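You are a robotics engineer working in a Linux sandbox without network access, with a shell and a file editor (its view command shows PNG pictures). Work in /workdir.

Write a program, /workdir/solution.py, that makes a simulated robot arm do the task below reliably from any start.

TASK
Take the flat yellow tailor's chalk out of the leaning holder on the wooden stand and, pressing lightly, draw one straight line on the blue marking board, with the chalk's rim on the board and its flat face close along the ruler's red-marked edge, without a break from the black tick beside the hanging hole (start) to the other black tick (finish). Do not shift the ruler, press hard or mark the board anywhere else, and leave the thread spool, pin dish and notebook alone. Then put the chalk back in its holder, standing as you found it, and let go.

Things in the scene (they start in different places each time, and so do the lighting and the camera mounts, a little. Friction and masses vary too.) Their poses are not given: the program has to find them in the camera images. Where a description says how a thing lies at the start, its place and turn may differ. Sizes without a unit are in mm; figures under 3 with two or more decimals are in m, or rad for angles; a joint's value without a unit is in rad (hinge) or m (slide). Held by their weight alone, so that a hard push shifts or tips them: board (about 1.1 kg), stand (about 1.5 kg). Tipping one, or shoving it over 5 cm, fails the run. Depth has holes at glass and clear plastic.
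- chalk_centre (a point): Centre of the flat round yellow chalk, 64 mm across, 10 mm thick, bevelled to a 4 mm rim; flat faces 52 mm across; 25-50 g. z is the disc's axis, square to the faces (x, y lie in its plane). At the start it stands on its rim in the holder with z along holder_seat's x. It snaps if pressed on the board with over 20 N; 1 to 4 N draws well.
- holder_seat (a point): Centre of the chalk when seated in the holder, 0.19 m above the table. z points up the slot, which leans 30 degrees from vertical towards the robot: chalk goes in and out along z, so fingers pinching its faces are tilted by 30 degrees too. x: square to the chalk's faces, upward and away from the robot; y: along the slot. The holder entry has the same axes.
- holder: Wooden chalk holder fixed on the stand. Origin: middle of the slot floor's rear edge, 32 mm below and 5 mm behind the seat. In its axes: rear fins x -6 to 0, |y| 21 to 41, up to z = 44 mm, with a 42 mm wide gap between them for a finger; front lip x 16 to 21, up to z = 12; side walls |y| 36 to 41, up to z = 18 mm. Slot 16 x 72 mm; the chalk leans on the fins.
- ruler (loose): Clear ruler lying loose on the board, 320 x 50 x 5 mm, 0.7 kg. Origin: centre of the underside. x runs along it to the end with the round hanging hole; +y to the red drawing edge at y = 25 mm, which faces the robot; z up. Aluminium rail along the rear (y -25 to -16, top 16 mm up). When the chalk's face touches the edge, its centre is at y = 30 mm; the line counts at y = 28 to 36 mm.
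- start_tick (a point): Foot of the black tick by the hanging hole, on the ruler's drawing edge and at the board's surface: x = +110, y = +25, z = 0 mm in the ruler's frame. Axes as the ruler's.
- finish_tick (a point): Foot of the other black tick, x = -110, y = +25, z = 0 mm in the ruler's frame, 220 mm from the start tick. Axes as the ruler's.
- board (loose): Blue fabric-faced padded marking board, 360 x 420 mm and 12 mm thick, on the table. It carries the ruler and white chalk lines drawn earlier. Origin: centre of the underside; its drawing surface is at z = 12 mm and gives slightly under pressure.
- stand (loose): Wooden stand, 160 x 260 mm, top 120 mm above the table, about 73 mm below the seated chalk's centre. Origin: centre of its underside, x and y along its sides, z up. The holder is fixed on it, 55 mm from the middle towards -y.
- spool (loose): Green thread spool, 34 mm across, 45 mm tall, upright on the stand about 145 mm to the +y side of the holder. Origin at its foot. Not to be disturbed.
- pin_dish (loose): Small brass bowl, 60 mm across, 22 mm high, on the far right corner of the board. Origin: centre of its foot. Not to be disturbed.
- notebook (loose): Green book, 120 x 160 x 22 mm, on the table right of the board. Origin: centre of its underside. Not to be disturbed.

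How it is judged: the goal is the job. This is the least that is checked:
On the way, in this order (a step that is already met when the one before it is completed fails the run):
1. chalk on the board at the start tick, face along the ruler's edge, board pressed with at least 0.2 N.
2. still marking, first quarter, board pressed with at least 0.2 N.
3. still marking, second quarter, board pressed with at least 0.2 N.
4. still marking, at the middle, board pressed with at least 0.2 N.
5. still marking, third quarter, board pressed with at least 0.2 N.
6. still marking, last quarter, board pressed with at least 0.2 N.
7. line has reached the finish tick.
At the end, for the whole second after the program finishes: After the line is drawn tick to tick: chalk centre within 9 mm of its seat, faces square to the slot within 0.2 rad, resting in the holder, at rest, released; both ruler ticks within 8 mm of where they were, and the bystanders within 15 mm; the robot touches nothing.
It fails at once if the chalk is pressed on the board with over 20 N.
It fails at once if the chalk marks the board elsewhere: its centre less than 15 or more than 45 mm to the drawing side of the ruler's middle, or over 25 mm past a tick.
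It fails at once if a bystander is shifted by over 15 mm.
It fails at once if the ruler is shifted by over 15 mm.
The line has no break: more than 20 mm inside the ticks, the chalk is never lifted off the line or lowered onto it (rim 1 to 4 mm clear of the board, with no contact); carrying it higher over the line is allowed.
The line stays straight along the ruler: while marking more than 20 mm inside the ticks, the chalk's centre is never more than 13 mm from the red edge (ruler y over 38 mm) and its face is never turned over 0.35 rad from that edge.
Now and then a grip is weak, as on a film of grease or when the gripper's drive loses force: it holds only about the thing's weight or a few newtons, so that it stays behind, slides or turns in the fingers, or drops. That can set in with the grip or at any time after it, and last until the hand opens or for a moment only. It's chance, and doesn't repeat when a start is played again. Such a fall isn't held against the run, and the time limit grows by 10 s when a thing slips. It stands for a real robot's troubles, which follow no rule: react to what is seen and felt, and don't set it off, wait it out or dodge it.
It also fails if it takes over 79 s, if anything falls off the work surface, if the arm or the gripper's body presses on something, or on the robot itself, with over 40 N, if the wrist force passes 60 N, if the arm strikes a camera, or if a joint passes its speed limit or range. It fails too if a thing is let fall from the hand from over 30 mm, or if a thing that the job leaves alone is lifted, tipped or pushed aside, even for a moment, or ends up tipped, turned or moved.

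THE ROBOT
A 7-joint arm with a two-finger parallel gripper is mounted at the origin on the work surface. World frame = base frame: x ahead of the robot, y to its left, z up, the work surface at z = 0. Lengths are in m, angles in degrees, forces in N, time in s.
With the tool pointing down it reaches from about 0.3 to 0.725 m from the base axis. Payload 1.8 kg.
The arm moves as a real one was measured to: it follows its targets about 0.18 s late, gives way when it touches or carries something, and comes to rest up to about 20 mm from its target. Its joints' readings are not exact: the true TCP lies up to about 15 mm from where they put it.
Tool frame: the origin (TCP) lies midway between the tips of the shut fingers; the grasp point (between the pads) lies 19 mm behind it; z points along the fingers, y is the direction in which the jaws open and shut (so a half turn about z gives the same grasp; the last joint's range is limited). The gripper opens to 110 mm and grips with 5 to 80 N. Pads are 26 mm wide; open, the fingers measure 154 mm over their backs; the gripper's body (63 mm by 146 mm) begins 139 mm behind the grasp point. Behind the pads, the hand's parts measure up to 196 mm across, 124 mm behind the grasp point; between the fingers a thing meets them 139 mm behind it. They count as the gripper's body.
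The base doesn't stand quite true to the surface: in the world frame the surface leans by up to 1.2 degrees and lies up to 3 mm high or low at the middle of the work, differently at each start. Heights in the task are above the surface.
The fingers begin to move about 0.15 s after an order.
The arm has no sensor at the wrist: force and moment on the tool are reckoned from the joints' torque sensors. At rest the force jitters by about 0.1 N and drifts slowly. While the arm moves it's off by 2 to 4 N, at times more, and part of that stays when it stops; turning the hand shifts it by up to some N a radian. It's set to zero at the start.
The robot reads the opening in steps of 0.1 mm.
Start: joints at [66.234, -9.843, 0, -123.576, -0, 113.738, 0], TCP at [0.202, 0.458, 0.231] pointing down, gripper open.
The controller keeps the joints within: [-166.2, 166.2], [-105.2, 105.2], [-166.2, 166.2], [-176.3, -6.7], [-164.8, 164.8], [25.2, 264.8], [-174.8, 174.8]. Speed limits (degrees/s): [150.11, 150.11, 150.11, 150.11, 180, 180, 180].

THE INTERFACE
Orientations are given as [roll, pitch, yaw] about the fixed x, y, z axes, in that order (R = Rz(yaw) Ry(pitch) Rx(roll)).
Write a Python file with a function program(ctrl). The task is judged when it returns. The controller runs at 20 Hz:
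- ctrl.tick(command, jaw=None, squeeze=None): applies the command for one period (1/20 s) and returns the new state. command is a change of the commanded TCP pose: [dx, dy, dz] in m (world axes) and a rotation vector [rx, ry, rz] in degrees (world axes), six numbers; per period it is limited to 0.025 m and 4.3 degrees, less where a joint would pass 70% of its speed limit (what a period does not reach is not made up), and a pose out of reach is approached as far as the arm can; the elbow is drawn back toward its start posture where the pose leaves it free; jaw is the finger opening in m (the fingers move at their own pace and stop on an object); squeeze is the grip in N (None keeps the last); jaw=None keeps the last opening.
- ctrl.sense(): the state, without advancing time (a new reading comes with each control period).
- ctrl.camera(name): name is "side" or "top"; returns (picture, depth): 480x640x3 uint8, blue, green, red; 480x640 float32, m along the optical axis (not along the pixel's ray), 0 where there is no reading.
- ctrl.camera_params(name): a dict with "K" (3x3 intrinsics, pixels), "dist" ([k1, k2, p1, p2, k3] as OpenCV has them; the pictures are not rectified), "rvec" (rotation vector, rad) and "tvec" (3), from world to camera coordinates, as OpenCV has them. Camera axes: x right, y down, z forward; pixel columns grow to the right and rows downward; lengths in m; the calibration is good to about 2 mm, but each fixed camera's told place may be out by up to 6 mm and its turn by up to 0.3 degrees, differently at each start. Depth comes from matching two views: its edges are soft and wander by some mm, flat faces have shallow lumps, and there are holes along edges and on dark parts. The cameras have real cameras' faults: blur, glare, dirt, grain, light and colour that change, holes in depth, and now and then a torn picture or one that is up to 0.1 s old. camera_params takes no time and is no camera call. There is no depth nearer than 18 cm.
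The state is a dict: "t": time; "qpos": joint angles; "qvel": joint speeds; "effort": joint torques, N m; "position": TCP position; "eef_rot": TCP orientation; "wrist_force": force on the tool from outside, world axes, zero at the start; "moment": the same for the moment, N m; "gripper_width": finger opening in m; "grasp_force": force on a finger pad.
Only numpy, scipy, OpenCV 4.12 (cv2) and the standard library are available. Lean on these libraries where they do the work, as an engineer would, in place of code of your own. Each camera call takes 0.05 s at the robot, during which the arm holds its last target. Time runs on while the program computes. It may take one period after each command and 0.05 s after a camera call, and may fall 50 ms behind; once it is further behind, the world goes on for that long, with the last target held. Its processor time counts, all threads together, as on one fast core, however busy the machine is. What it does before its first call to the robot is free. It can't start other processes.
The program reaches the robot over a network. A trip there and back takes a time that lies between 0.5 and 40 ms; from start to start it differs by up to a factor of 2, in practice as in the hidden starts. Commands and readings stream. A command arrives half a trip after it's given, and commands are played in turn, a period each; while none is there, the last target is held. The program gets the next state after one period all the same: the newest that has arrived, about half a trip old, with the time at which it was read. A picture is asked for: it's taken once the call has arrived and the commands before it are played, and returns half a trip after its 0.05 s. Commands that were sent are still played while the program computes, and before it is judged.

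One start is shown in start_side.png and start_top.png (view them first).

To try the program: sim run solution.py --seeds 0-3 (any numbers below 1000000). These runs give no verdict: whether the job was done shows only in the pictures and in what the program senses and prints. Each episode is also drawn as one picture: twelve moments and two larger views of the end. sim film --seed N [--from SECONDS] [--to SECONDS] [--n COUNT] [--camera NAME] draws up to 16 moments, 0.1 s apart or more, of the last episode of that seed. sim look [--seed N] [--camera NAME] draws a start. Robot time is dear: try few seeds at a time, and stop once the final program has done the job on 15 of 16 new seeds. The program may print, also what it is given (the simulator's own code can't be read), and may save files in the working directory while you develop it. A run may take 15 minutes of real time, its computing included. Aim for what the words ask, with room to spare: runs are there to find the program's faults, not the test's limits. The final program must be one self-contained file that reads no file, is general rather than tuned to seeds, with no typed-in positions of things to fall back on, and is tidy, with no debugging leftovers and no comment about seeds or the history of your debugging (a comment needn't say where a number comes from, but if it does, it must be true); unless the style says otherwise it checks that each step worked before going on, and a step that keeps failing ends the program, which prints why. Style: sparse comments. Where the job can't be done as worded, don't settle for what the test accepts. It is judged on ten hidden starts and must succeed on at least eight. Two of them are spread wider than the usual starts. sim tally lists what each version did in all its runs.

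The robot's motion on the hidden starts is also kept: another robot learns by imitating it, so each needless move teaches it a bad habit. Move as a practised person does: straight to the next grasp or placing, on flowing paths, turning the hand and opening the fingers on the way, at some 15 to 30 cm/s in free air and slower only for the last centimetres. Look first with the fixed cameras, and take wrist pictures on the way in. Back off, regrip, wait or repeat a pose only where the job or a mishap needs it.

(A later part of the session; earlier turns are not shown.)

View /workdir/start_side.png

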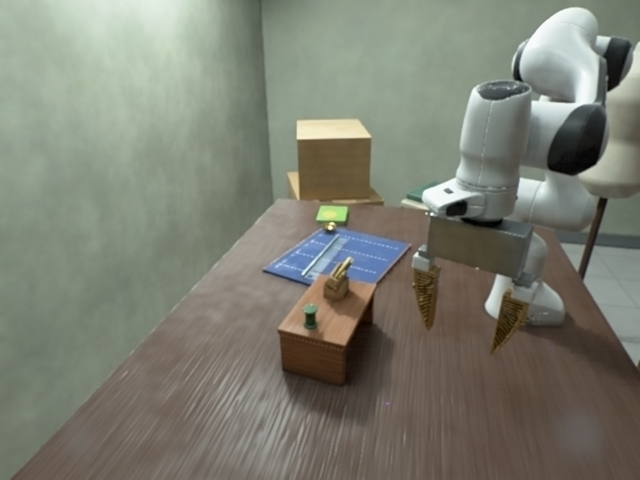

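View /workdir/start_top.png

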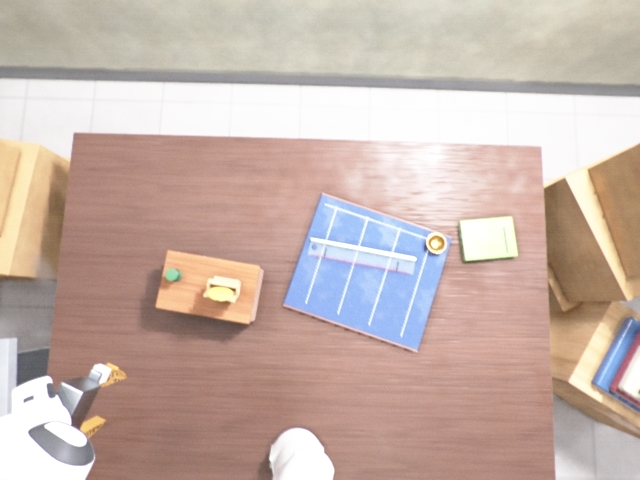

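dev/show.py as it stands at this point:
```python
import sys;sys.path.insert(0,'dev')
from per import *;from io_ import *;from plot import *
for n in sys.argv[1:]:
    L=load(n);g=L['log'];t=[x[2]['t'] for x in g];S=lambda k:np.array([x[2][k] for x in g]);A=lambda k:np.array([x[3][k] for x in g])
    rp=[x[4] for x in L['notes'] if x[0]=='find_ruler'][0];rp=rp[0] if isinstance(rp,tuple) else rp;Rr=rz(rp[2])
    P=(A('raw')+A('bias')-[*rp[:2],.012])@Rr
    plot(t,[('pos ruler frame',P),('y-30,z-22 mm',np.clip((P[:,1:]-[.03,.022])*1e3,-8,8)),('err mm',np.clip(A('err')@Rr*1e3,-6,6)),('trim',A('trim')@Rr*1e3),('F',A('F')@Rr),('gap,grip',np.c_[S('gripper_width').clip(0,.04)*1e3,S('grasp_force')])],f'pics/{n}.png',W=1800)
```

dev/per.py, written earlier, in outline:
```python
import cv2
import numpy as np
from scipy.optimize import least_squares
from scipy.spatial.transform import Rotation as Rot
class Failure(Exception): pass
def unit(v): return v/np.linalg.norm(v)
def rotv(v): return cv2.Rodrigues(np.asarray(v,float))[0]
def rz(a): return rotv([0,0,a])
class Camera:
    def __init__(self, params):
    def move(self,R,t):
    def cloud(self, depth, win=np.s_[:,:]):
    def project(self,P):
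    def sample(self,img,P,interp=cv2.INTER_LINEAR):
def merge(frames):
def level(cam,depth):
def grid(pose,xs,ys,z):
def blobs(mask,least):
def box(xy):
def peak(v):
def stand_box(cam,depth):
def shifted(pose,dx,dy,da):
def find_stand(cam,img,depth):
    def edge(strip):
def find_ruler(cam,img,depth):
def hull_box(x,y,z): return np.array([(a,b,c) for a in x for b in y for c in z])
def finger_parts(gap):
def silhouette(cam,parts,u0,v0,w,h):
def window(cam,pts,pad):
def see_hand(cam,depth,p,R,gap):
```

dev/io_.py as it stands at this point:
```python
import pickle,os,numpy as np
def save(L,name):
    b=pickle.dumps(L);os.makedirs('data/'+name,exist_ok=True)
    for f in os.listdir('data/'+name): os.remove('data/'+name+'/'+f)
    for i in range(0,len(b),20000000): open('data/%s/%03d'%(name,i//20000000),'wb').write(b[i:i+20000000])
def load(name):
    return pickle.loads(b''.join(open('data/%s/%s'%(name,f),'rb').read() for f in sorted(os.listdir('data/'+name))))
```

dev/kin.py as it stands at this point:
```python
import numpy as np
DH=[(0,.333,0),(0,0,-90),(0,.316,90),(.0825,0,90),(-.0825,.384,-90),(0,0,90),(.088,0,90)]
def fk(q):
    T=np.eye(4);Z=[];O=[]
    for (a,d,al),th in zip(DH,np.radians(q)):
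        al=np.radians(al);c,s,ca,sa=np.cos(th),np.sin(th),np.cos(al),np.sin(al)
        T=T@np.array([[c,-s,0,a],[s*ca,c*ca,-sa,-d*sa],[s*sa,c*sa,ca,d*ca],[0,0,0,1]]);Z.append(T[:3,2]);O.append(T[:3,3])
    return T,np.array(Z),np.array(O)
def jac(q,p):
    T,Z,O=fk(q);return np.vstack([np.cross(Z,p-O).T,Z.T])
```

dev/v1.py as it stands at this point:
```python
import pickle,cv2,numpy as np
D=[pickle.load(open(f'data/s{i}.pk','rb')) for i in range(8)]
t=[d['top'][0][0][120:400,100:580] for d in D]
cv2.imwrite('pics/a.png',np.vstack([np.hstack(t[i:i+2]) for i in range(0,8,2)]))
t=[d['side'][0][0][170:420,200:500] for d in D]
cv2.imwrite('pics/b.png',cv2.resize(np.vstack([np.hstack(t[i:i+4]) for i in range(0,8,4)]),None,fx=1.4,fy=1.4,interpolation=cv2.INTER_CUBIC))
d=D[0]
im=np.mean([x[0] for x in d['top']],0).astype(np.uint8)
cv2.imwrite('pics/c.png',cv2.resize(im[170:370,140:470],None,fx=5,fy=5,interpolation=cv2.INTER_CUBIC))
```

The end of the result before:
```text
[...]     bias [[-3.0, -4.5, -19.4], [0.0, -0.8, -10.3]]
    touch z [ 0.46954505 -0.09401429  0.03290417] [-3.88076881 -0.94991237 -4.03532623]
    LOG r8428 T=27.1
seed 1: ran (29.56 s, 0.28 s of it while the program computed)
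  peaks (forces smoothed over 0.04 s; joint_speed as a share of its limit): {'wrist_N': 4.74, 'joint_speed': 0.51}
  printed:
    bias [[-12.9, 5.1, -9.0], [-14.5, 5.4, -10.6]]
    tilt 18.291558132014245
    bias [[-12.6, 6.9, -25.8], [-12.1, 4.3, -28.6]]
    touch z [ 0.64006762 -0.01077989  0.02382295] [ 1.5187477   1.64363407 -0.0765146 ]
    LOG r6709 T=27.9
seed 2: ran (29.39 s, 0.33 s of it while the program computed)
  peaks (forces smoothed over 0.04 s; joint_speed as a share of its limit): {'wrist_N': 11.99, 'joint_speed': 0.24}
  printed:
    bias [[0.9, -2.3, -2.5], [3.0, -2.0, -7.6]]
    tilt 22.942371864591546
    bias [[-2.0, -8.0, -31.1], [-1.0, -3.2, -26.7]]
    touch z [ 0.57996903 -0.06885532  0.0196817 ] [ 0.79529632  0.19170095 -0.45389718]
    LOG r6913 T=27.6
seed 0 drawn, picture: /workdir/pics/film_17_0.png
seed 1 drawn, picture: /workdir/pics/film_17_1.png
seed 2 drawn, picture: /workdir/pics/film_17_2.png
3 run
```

```bash
cd /workdir; python3 dev/show.py r8428 r6709 r6913; cat > dev/crops.py <<'E'
import sys;sys.path.insert(0,'dev')
from per import *;from io_ import *
rows=[]
for n in sys.argv[1:]:
    L=load(n)
    for c in('top','side'):
        cam=Camera(L[c+'_p']);ps=[p for p in L['pics'][7:] if p[0]==c];r=[]
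        for k in np.linspace(0,len(ps)-1,10).round().astype(int):
            _,f,s=ps[k];u,v=cam.project(s['position']).astype(int)
            a=cv2.resize(f[0][v-24:v+24,u-24:u+24],None,fx=4,fy=4,interpolation=cv2.INTER_CUBIC);cv2.putText(a,'%.1f'%s['t'],(2,12),0,.45,(0,0,255));r.append(a)
        rows.append(np.hstack(r))
cv2.imwrite('pics/a.png',np.vstack(rows))
E
python3 dev/crops.py r8428 r6709 r6913
```

View /workdir/pics/a.png

View /workdir/pics/r8428.png

View /workdir/pics/r6913.png

View /workdir/pics/film_17_1.png

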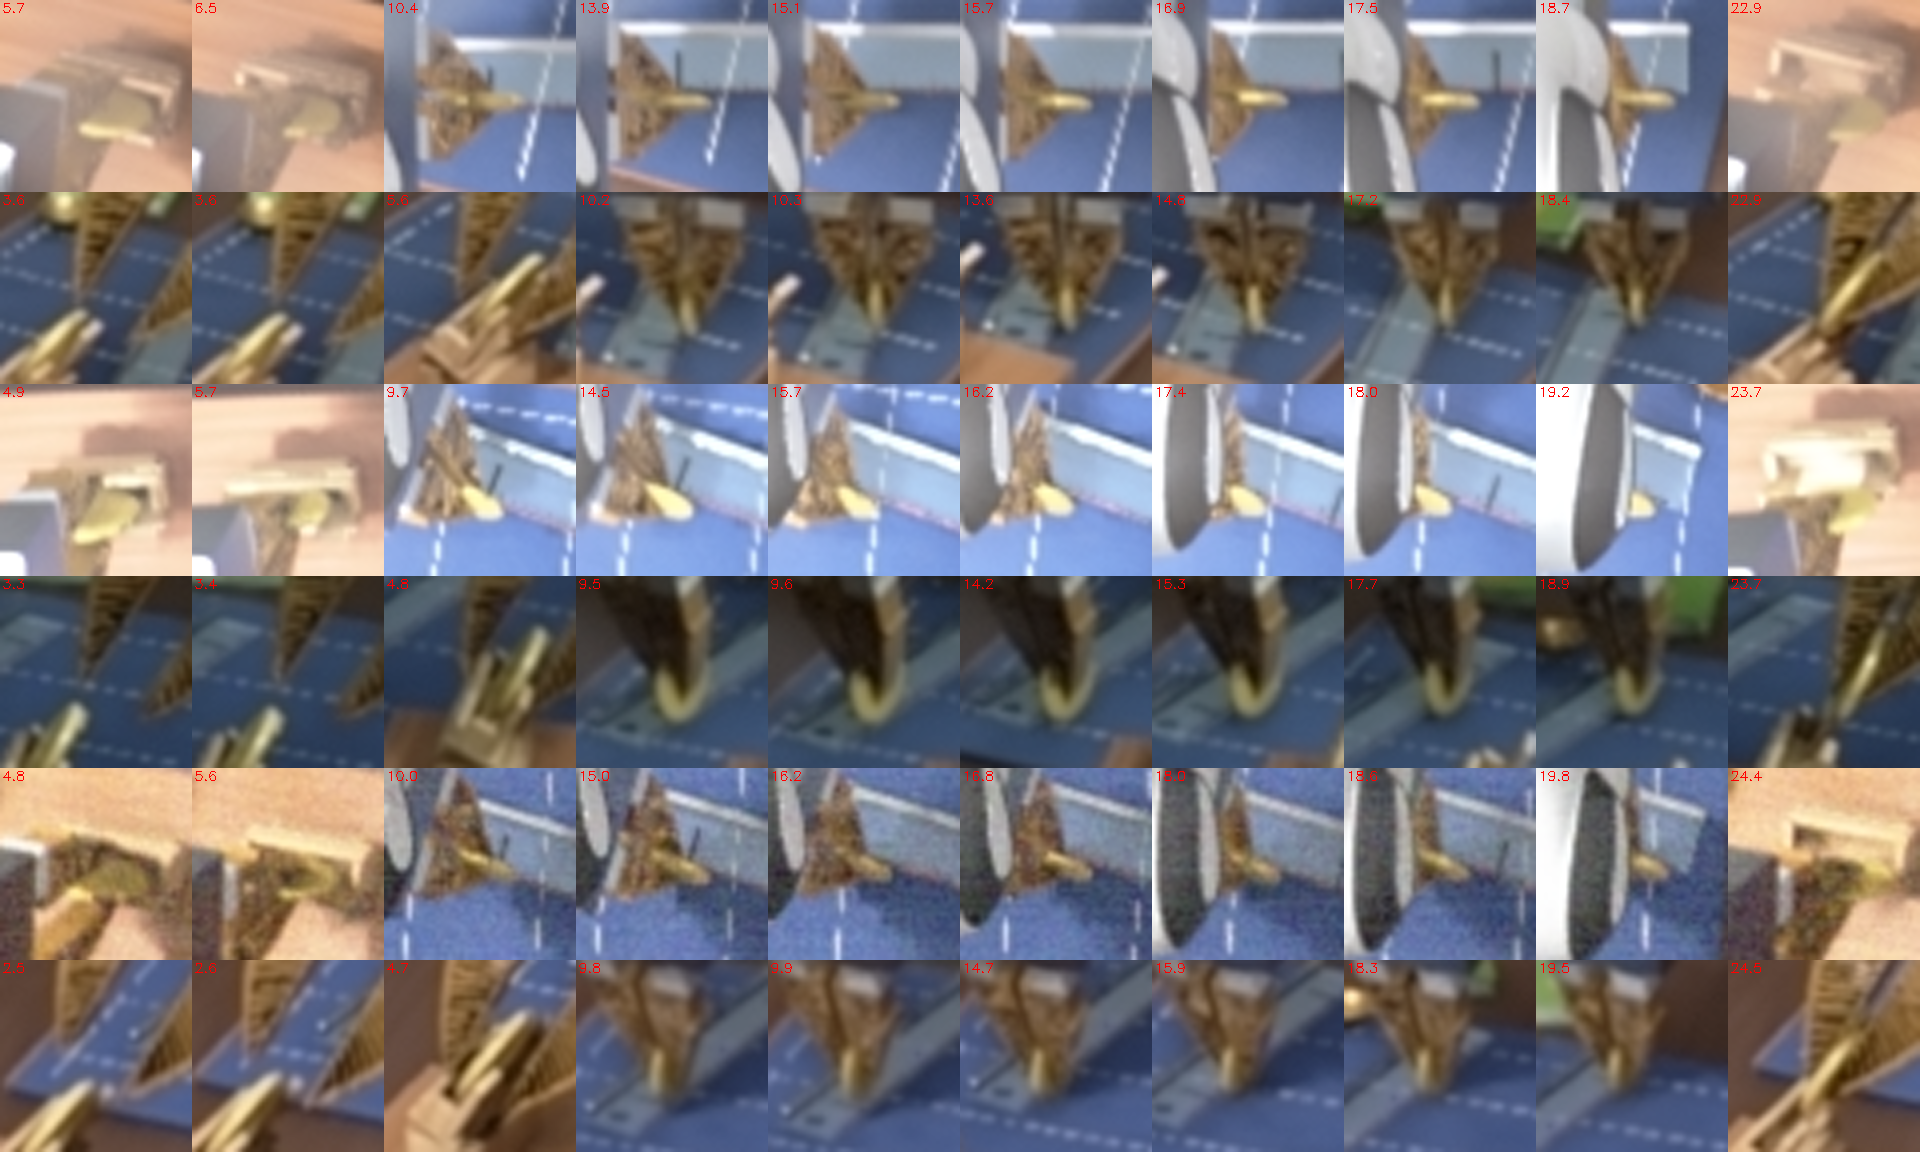

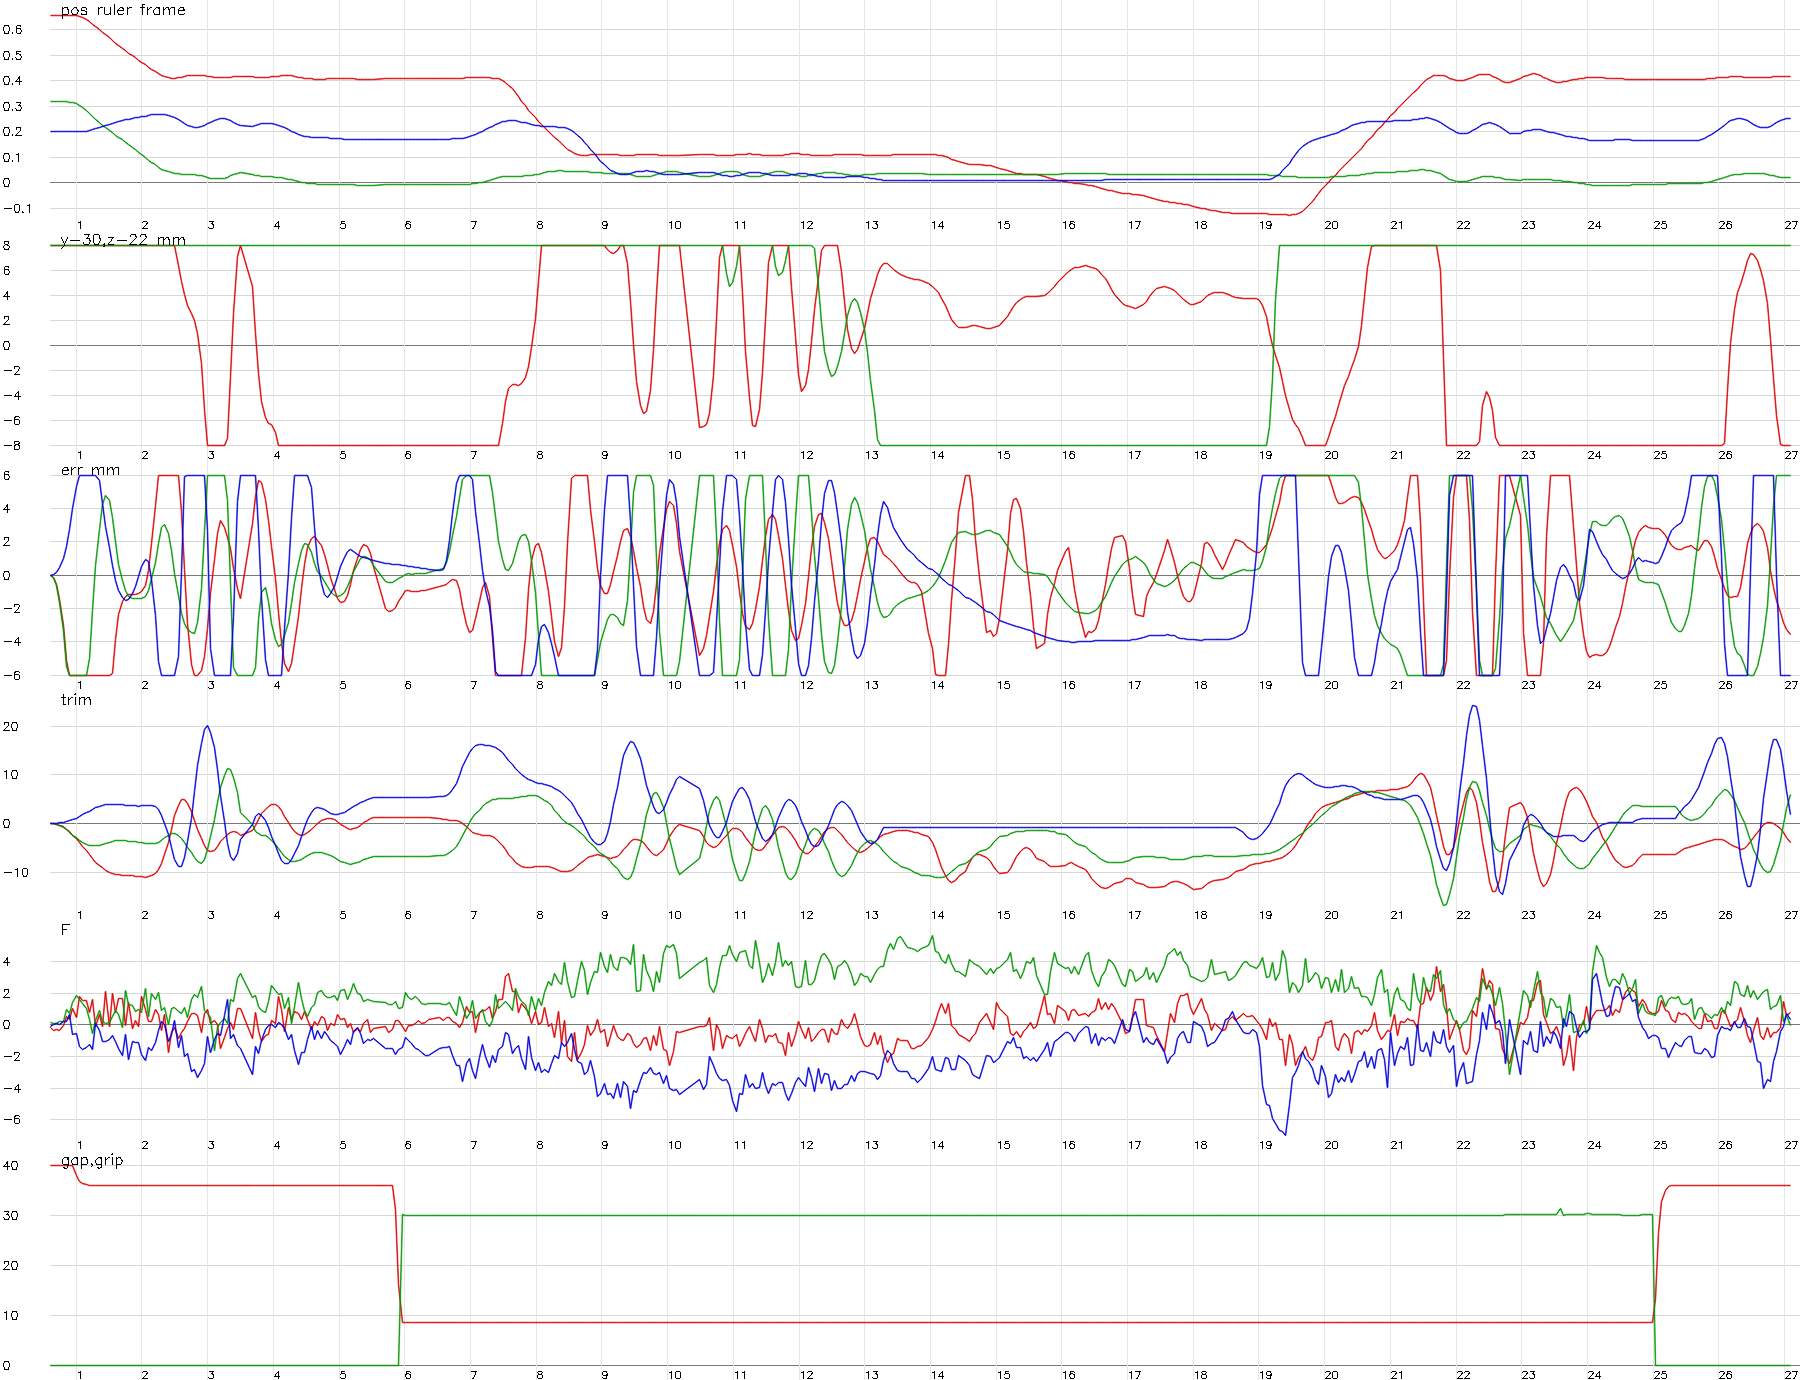

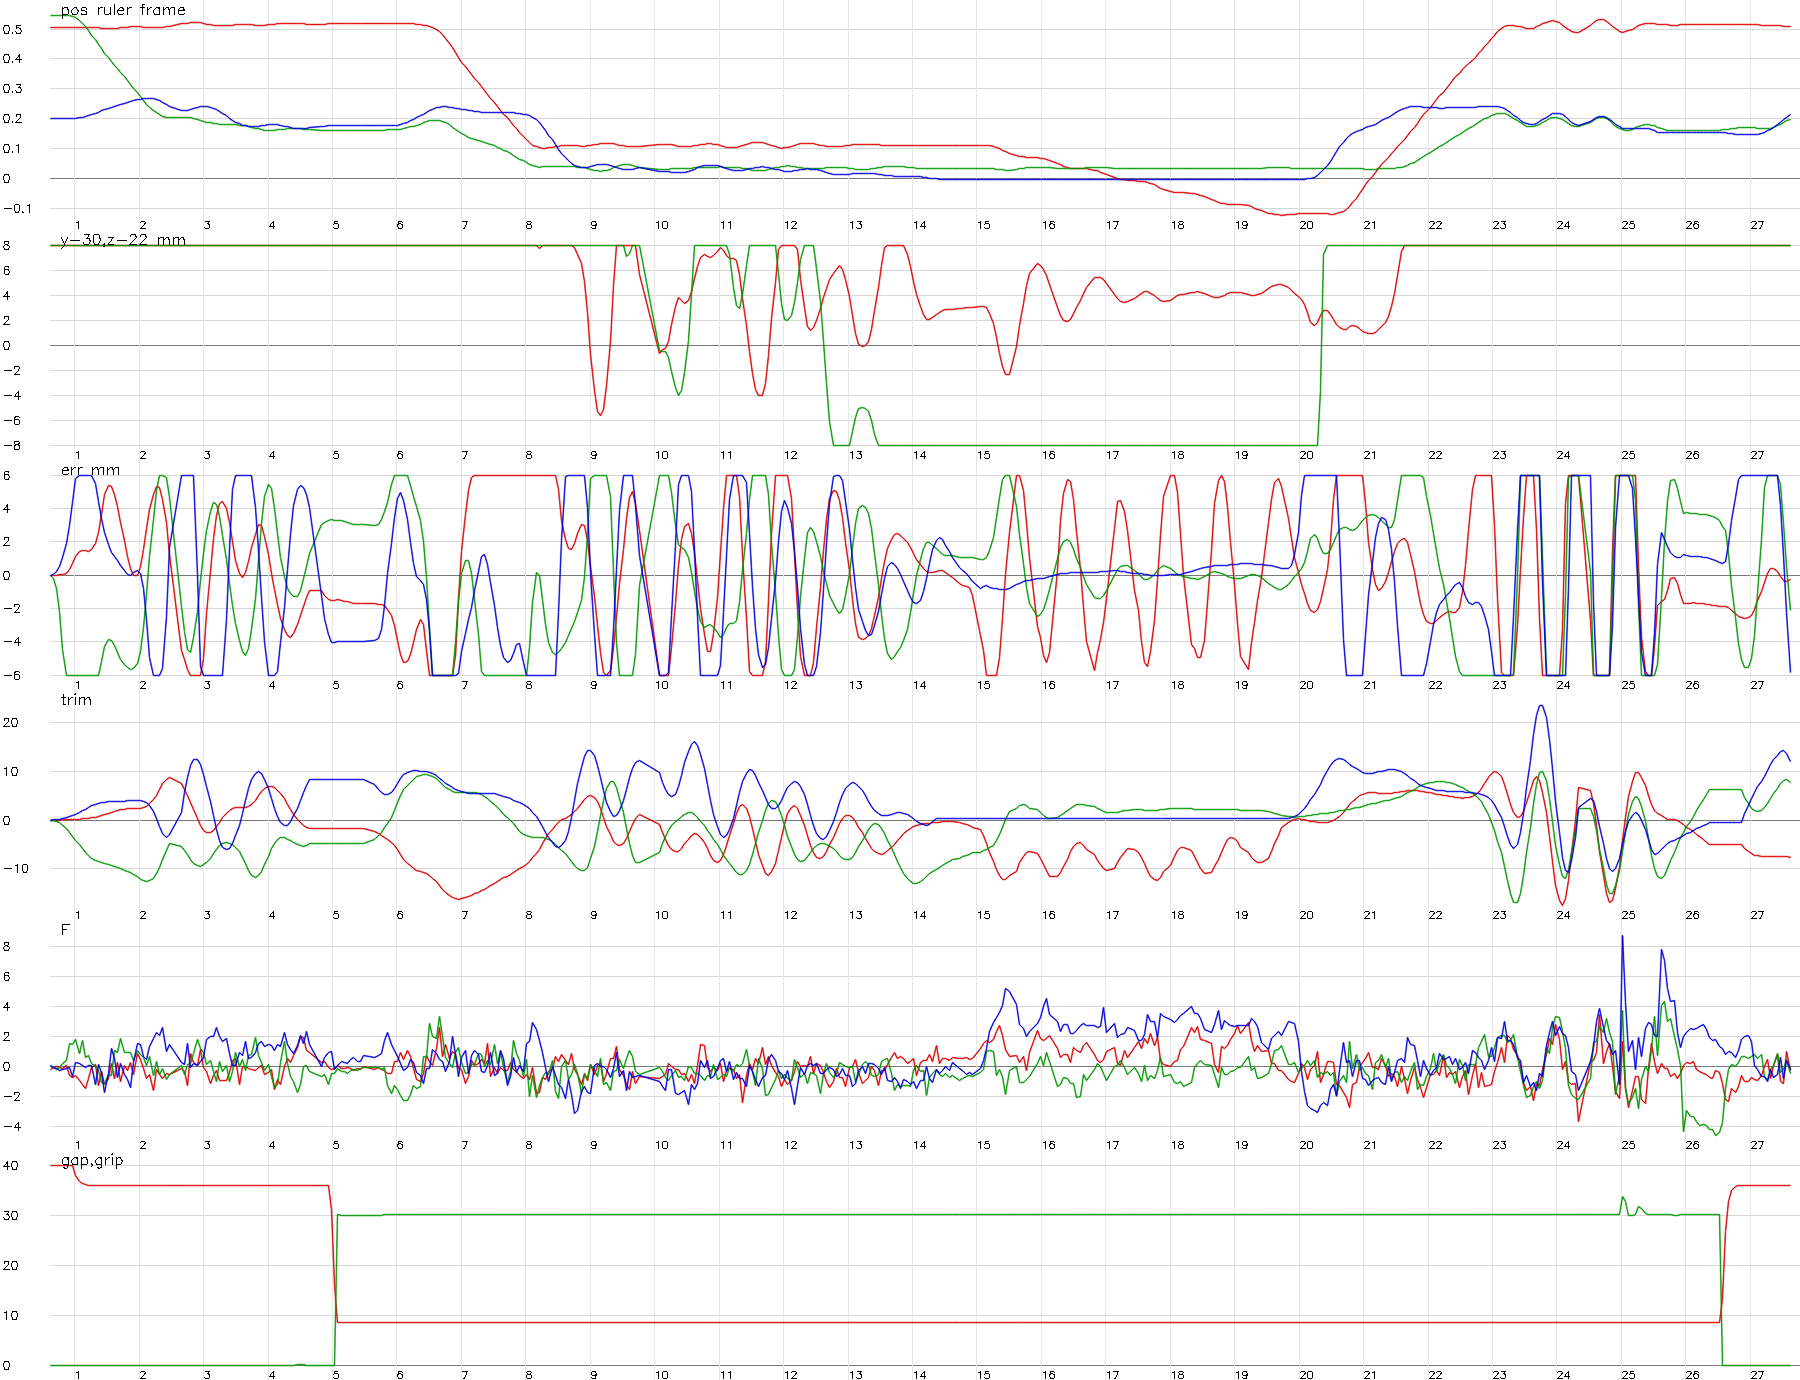

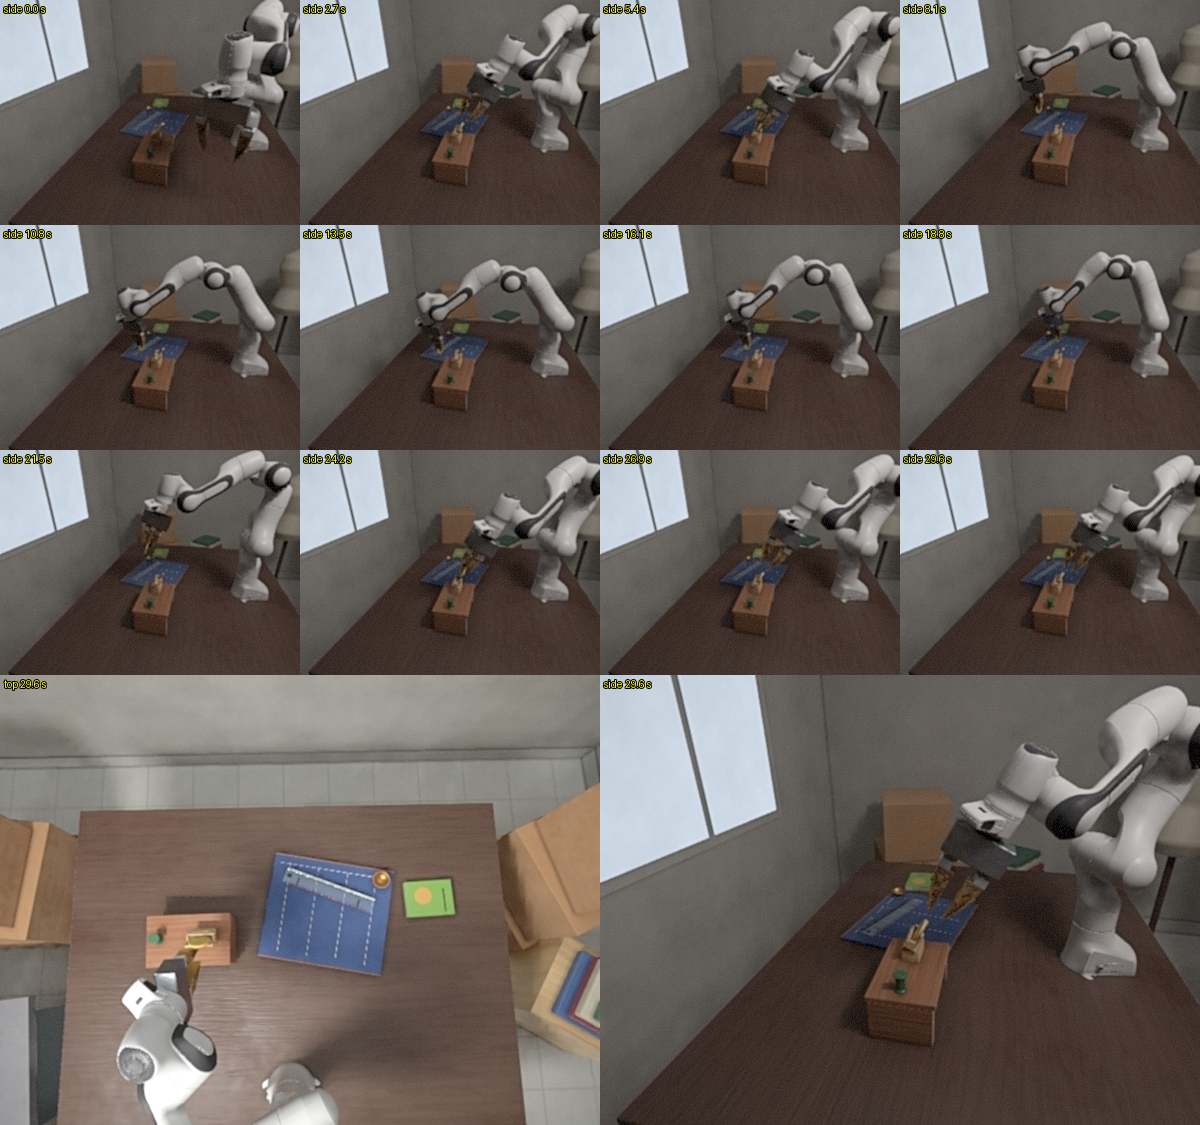

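```bash
cd /workdir; cat > dev/id.py <<'E'
import sys;sys.path.insert(0,'dev')
from per import *;from io_ import *;from kin import *
np.set_printoptions(precision=3,suppress=True,linewidth=150)
for n in('r8428','r6709','r6913'):
    g=load(n)['log'];t=np.array([x[2]['t'] for x in g]);A=lambda k:np.array([x[3][k] for x in g])
    P=np.array([x[2]['position'] for x in g]);C=P[0]+np.cumsum([x[0][:3] for x in g],0)
    V=np.array([jac(x[2]['qpos'],x[2]['position'])[:3]@np.radians(x[2]['qvel']) for x in g])
    ks=[k for k in range(5,len(t)-1) if t[k+1]-t[k-4]<.26 and not 13<t[k]<20.5 and not 24<t[k]]
    for ax in range(3):
        X=np.array([[P[k,ax]-P[k-1,ax],C[k+1,ax]-P[k,ax],C[k,ax]-P[k,ax],C[k-1,ax]-P[k,ax],C[k-2,ax]-P[k,ax],np.tanh(V[k,ax]/.005)*1e-3,1e-3] for k in ks]);y=np.array([P[k+1,ax]-P[k,ax] for k in ks])
        c=np.linalg.lstsq(X,y,rcond=None)[0];print(n,ax,c,(y-X@c).std()*1e3)
E
python3 dev/id.py
```

```text
r8428 0 [ 0.78  -0.477  1.236 -0.85   0.116 -0.023 -0.11 ] 0.4097663559808265
r8428 1 [ 0.655 -0.067 -0.041  0.53  -0.379  0.048  0.077] 0.38631023865461367
r8428 2 [ 0.7   -0.101  0.136  0.219 -0.191 -0.08  -0.199] 0.3370053366893687
r6709 0 [ 0.744 -0.112  0.261  0.039 -0.173  0.088 -0.065] 0.40949423186505884
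r6709 1 [ 0.682 -0.183  0.35   0.09  -0.212  0.008  0.086] 0.3167652630028594
r6709 2 [ 0.709 -0.173  0.393 -0.071 -0.086 -0.091 -0.226] 0.31384629088201693
r6913 0 [ 0.733 -0.304  0.736 -0.326 -0.095  0.144 -0.051] 0.3809444989201896
r6913 1 [ 0.663 -0.147  0.193  0.296 -0.293  0.094  0.072] 0.3894780690227097
r6913 2 [ 0.681 -0.118  0.285 -0.077  0.    -0.016 -0.414] 0.26876908272568867
```

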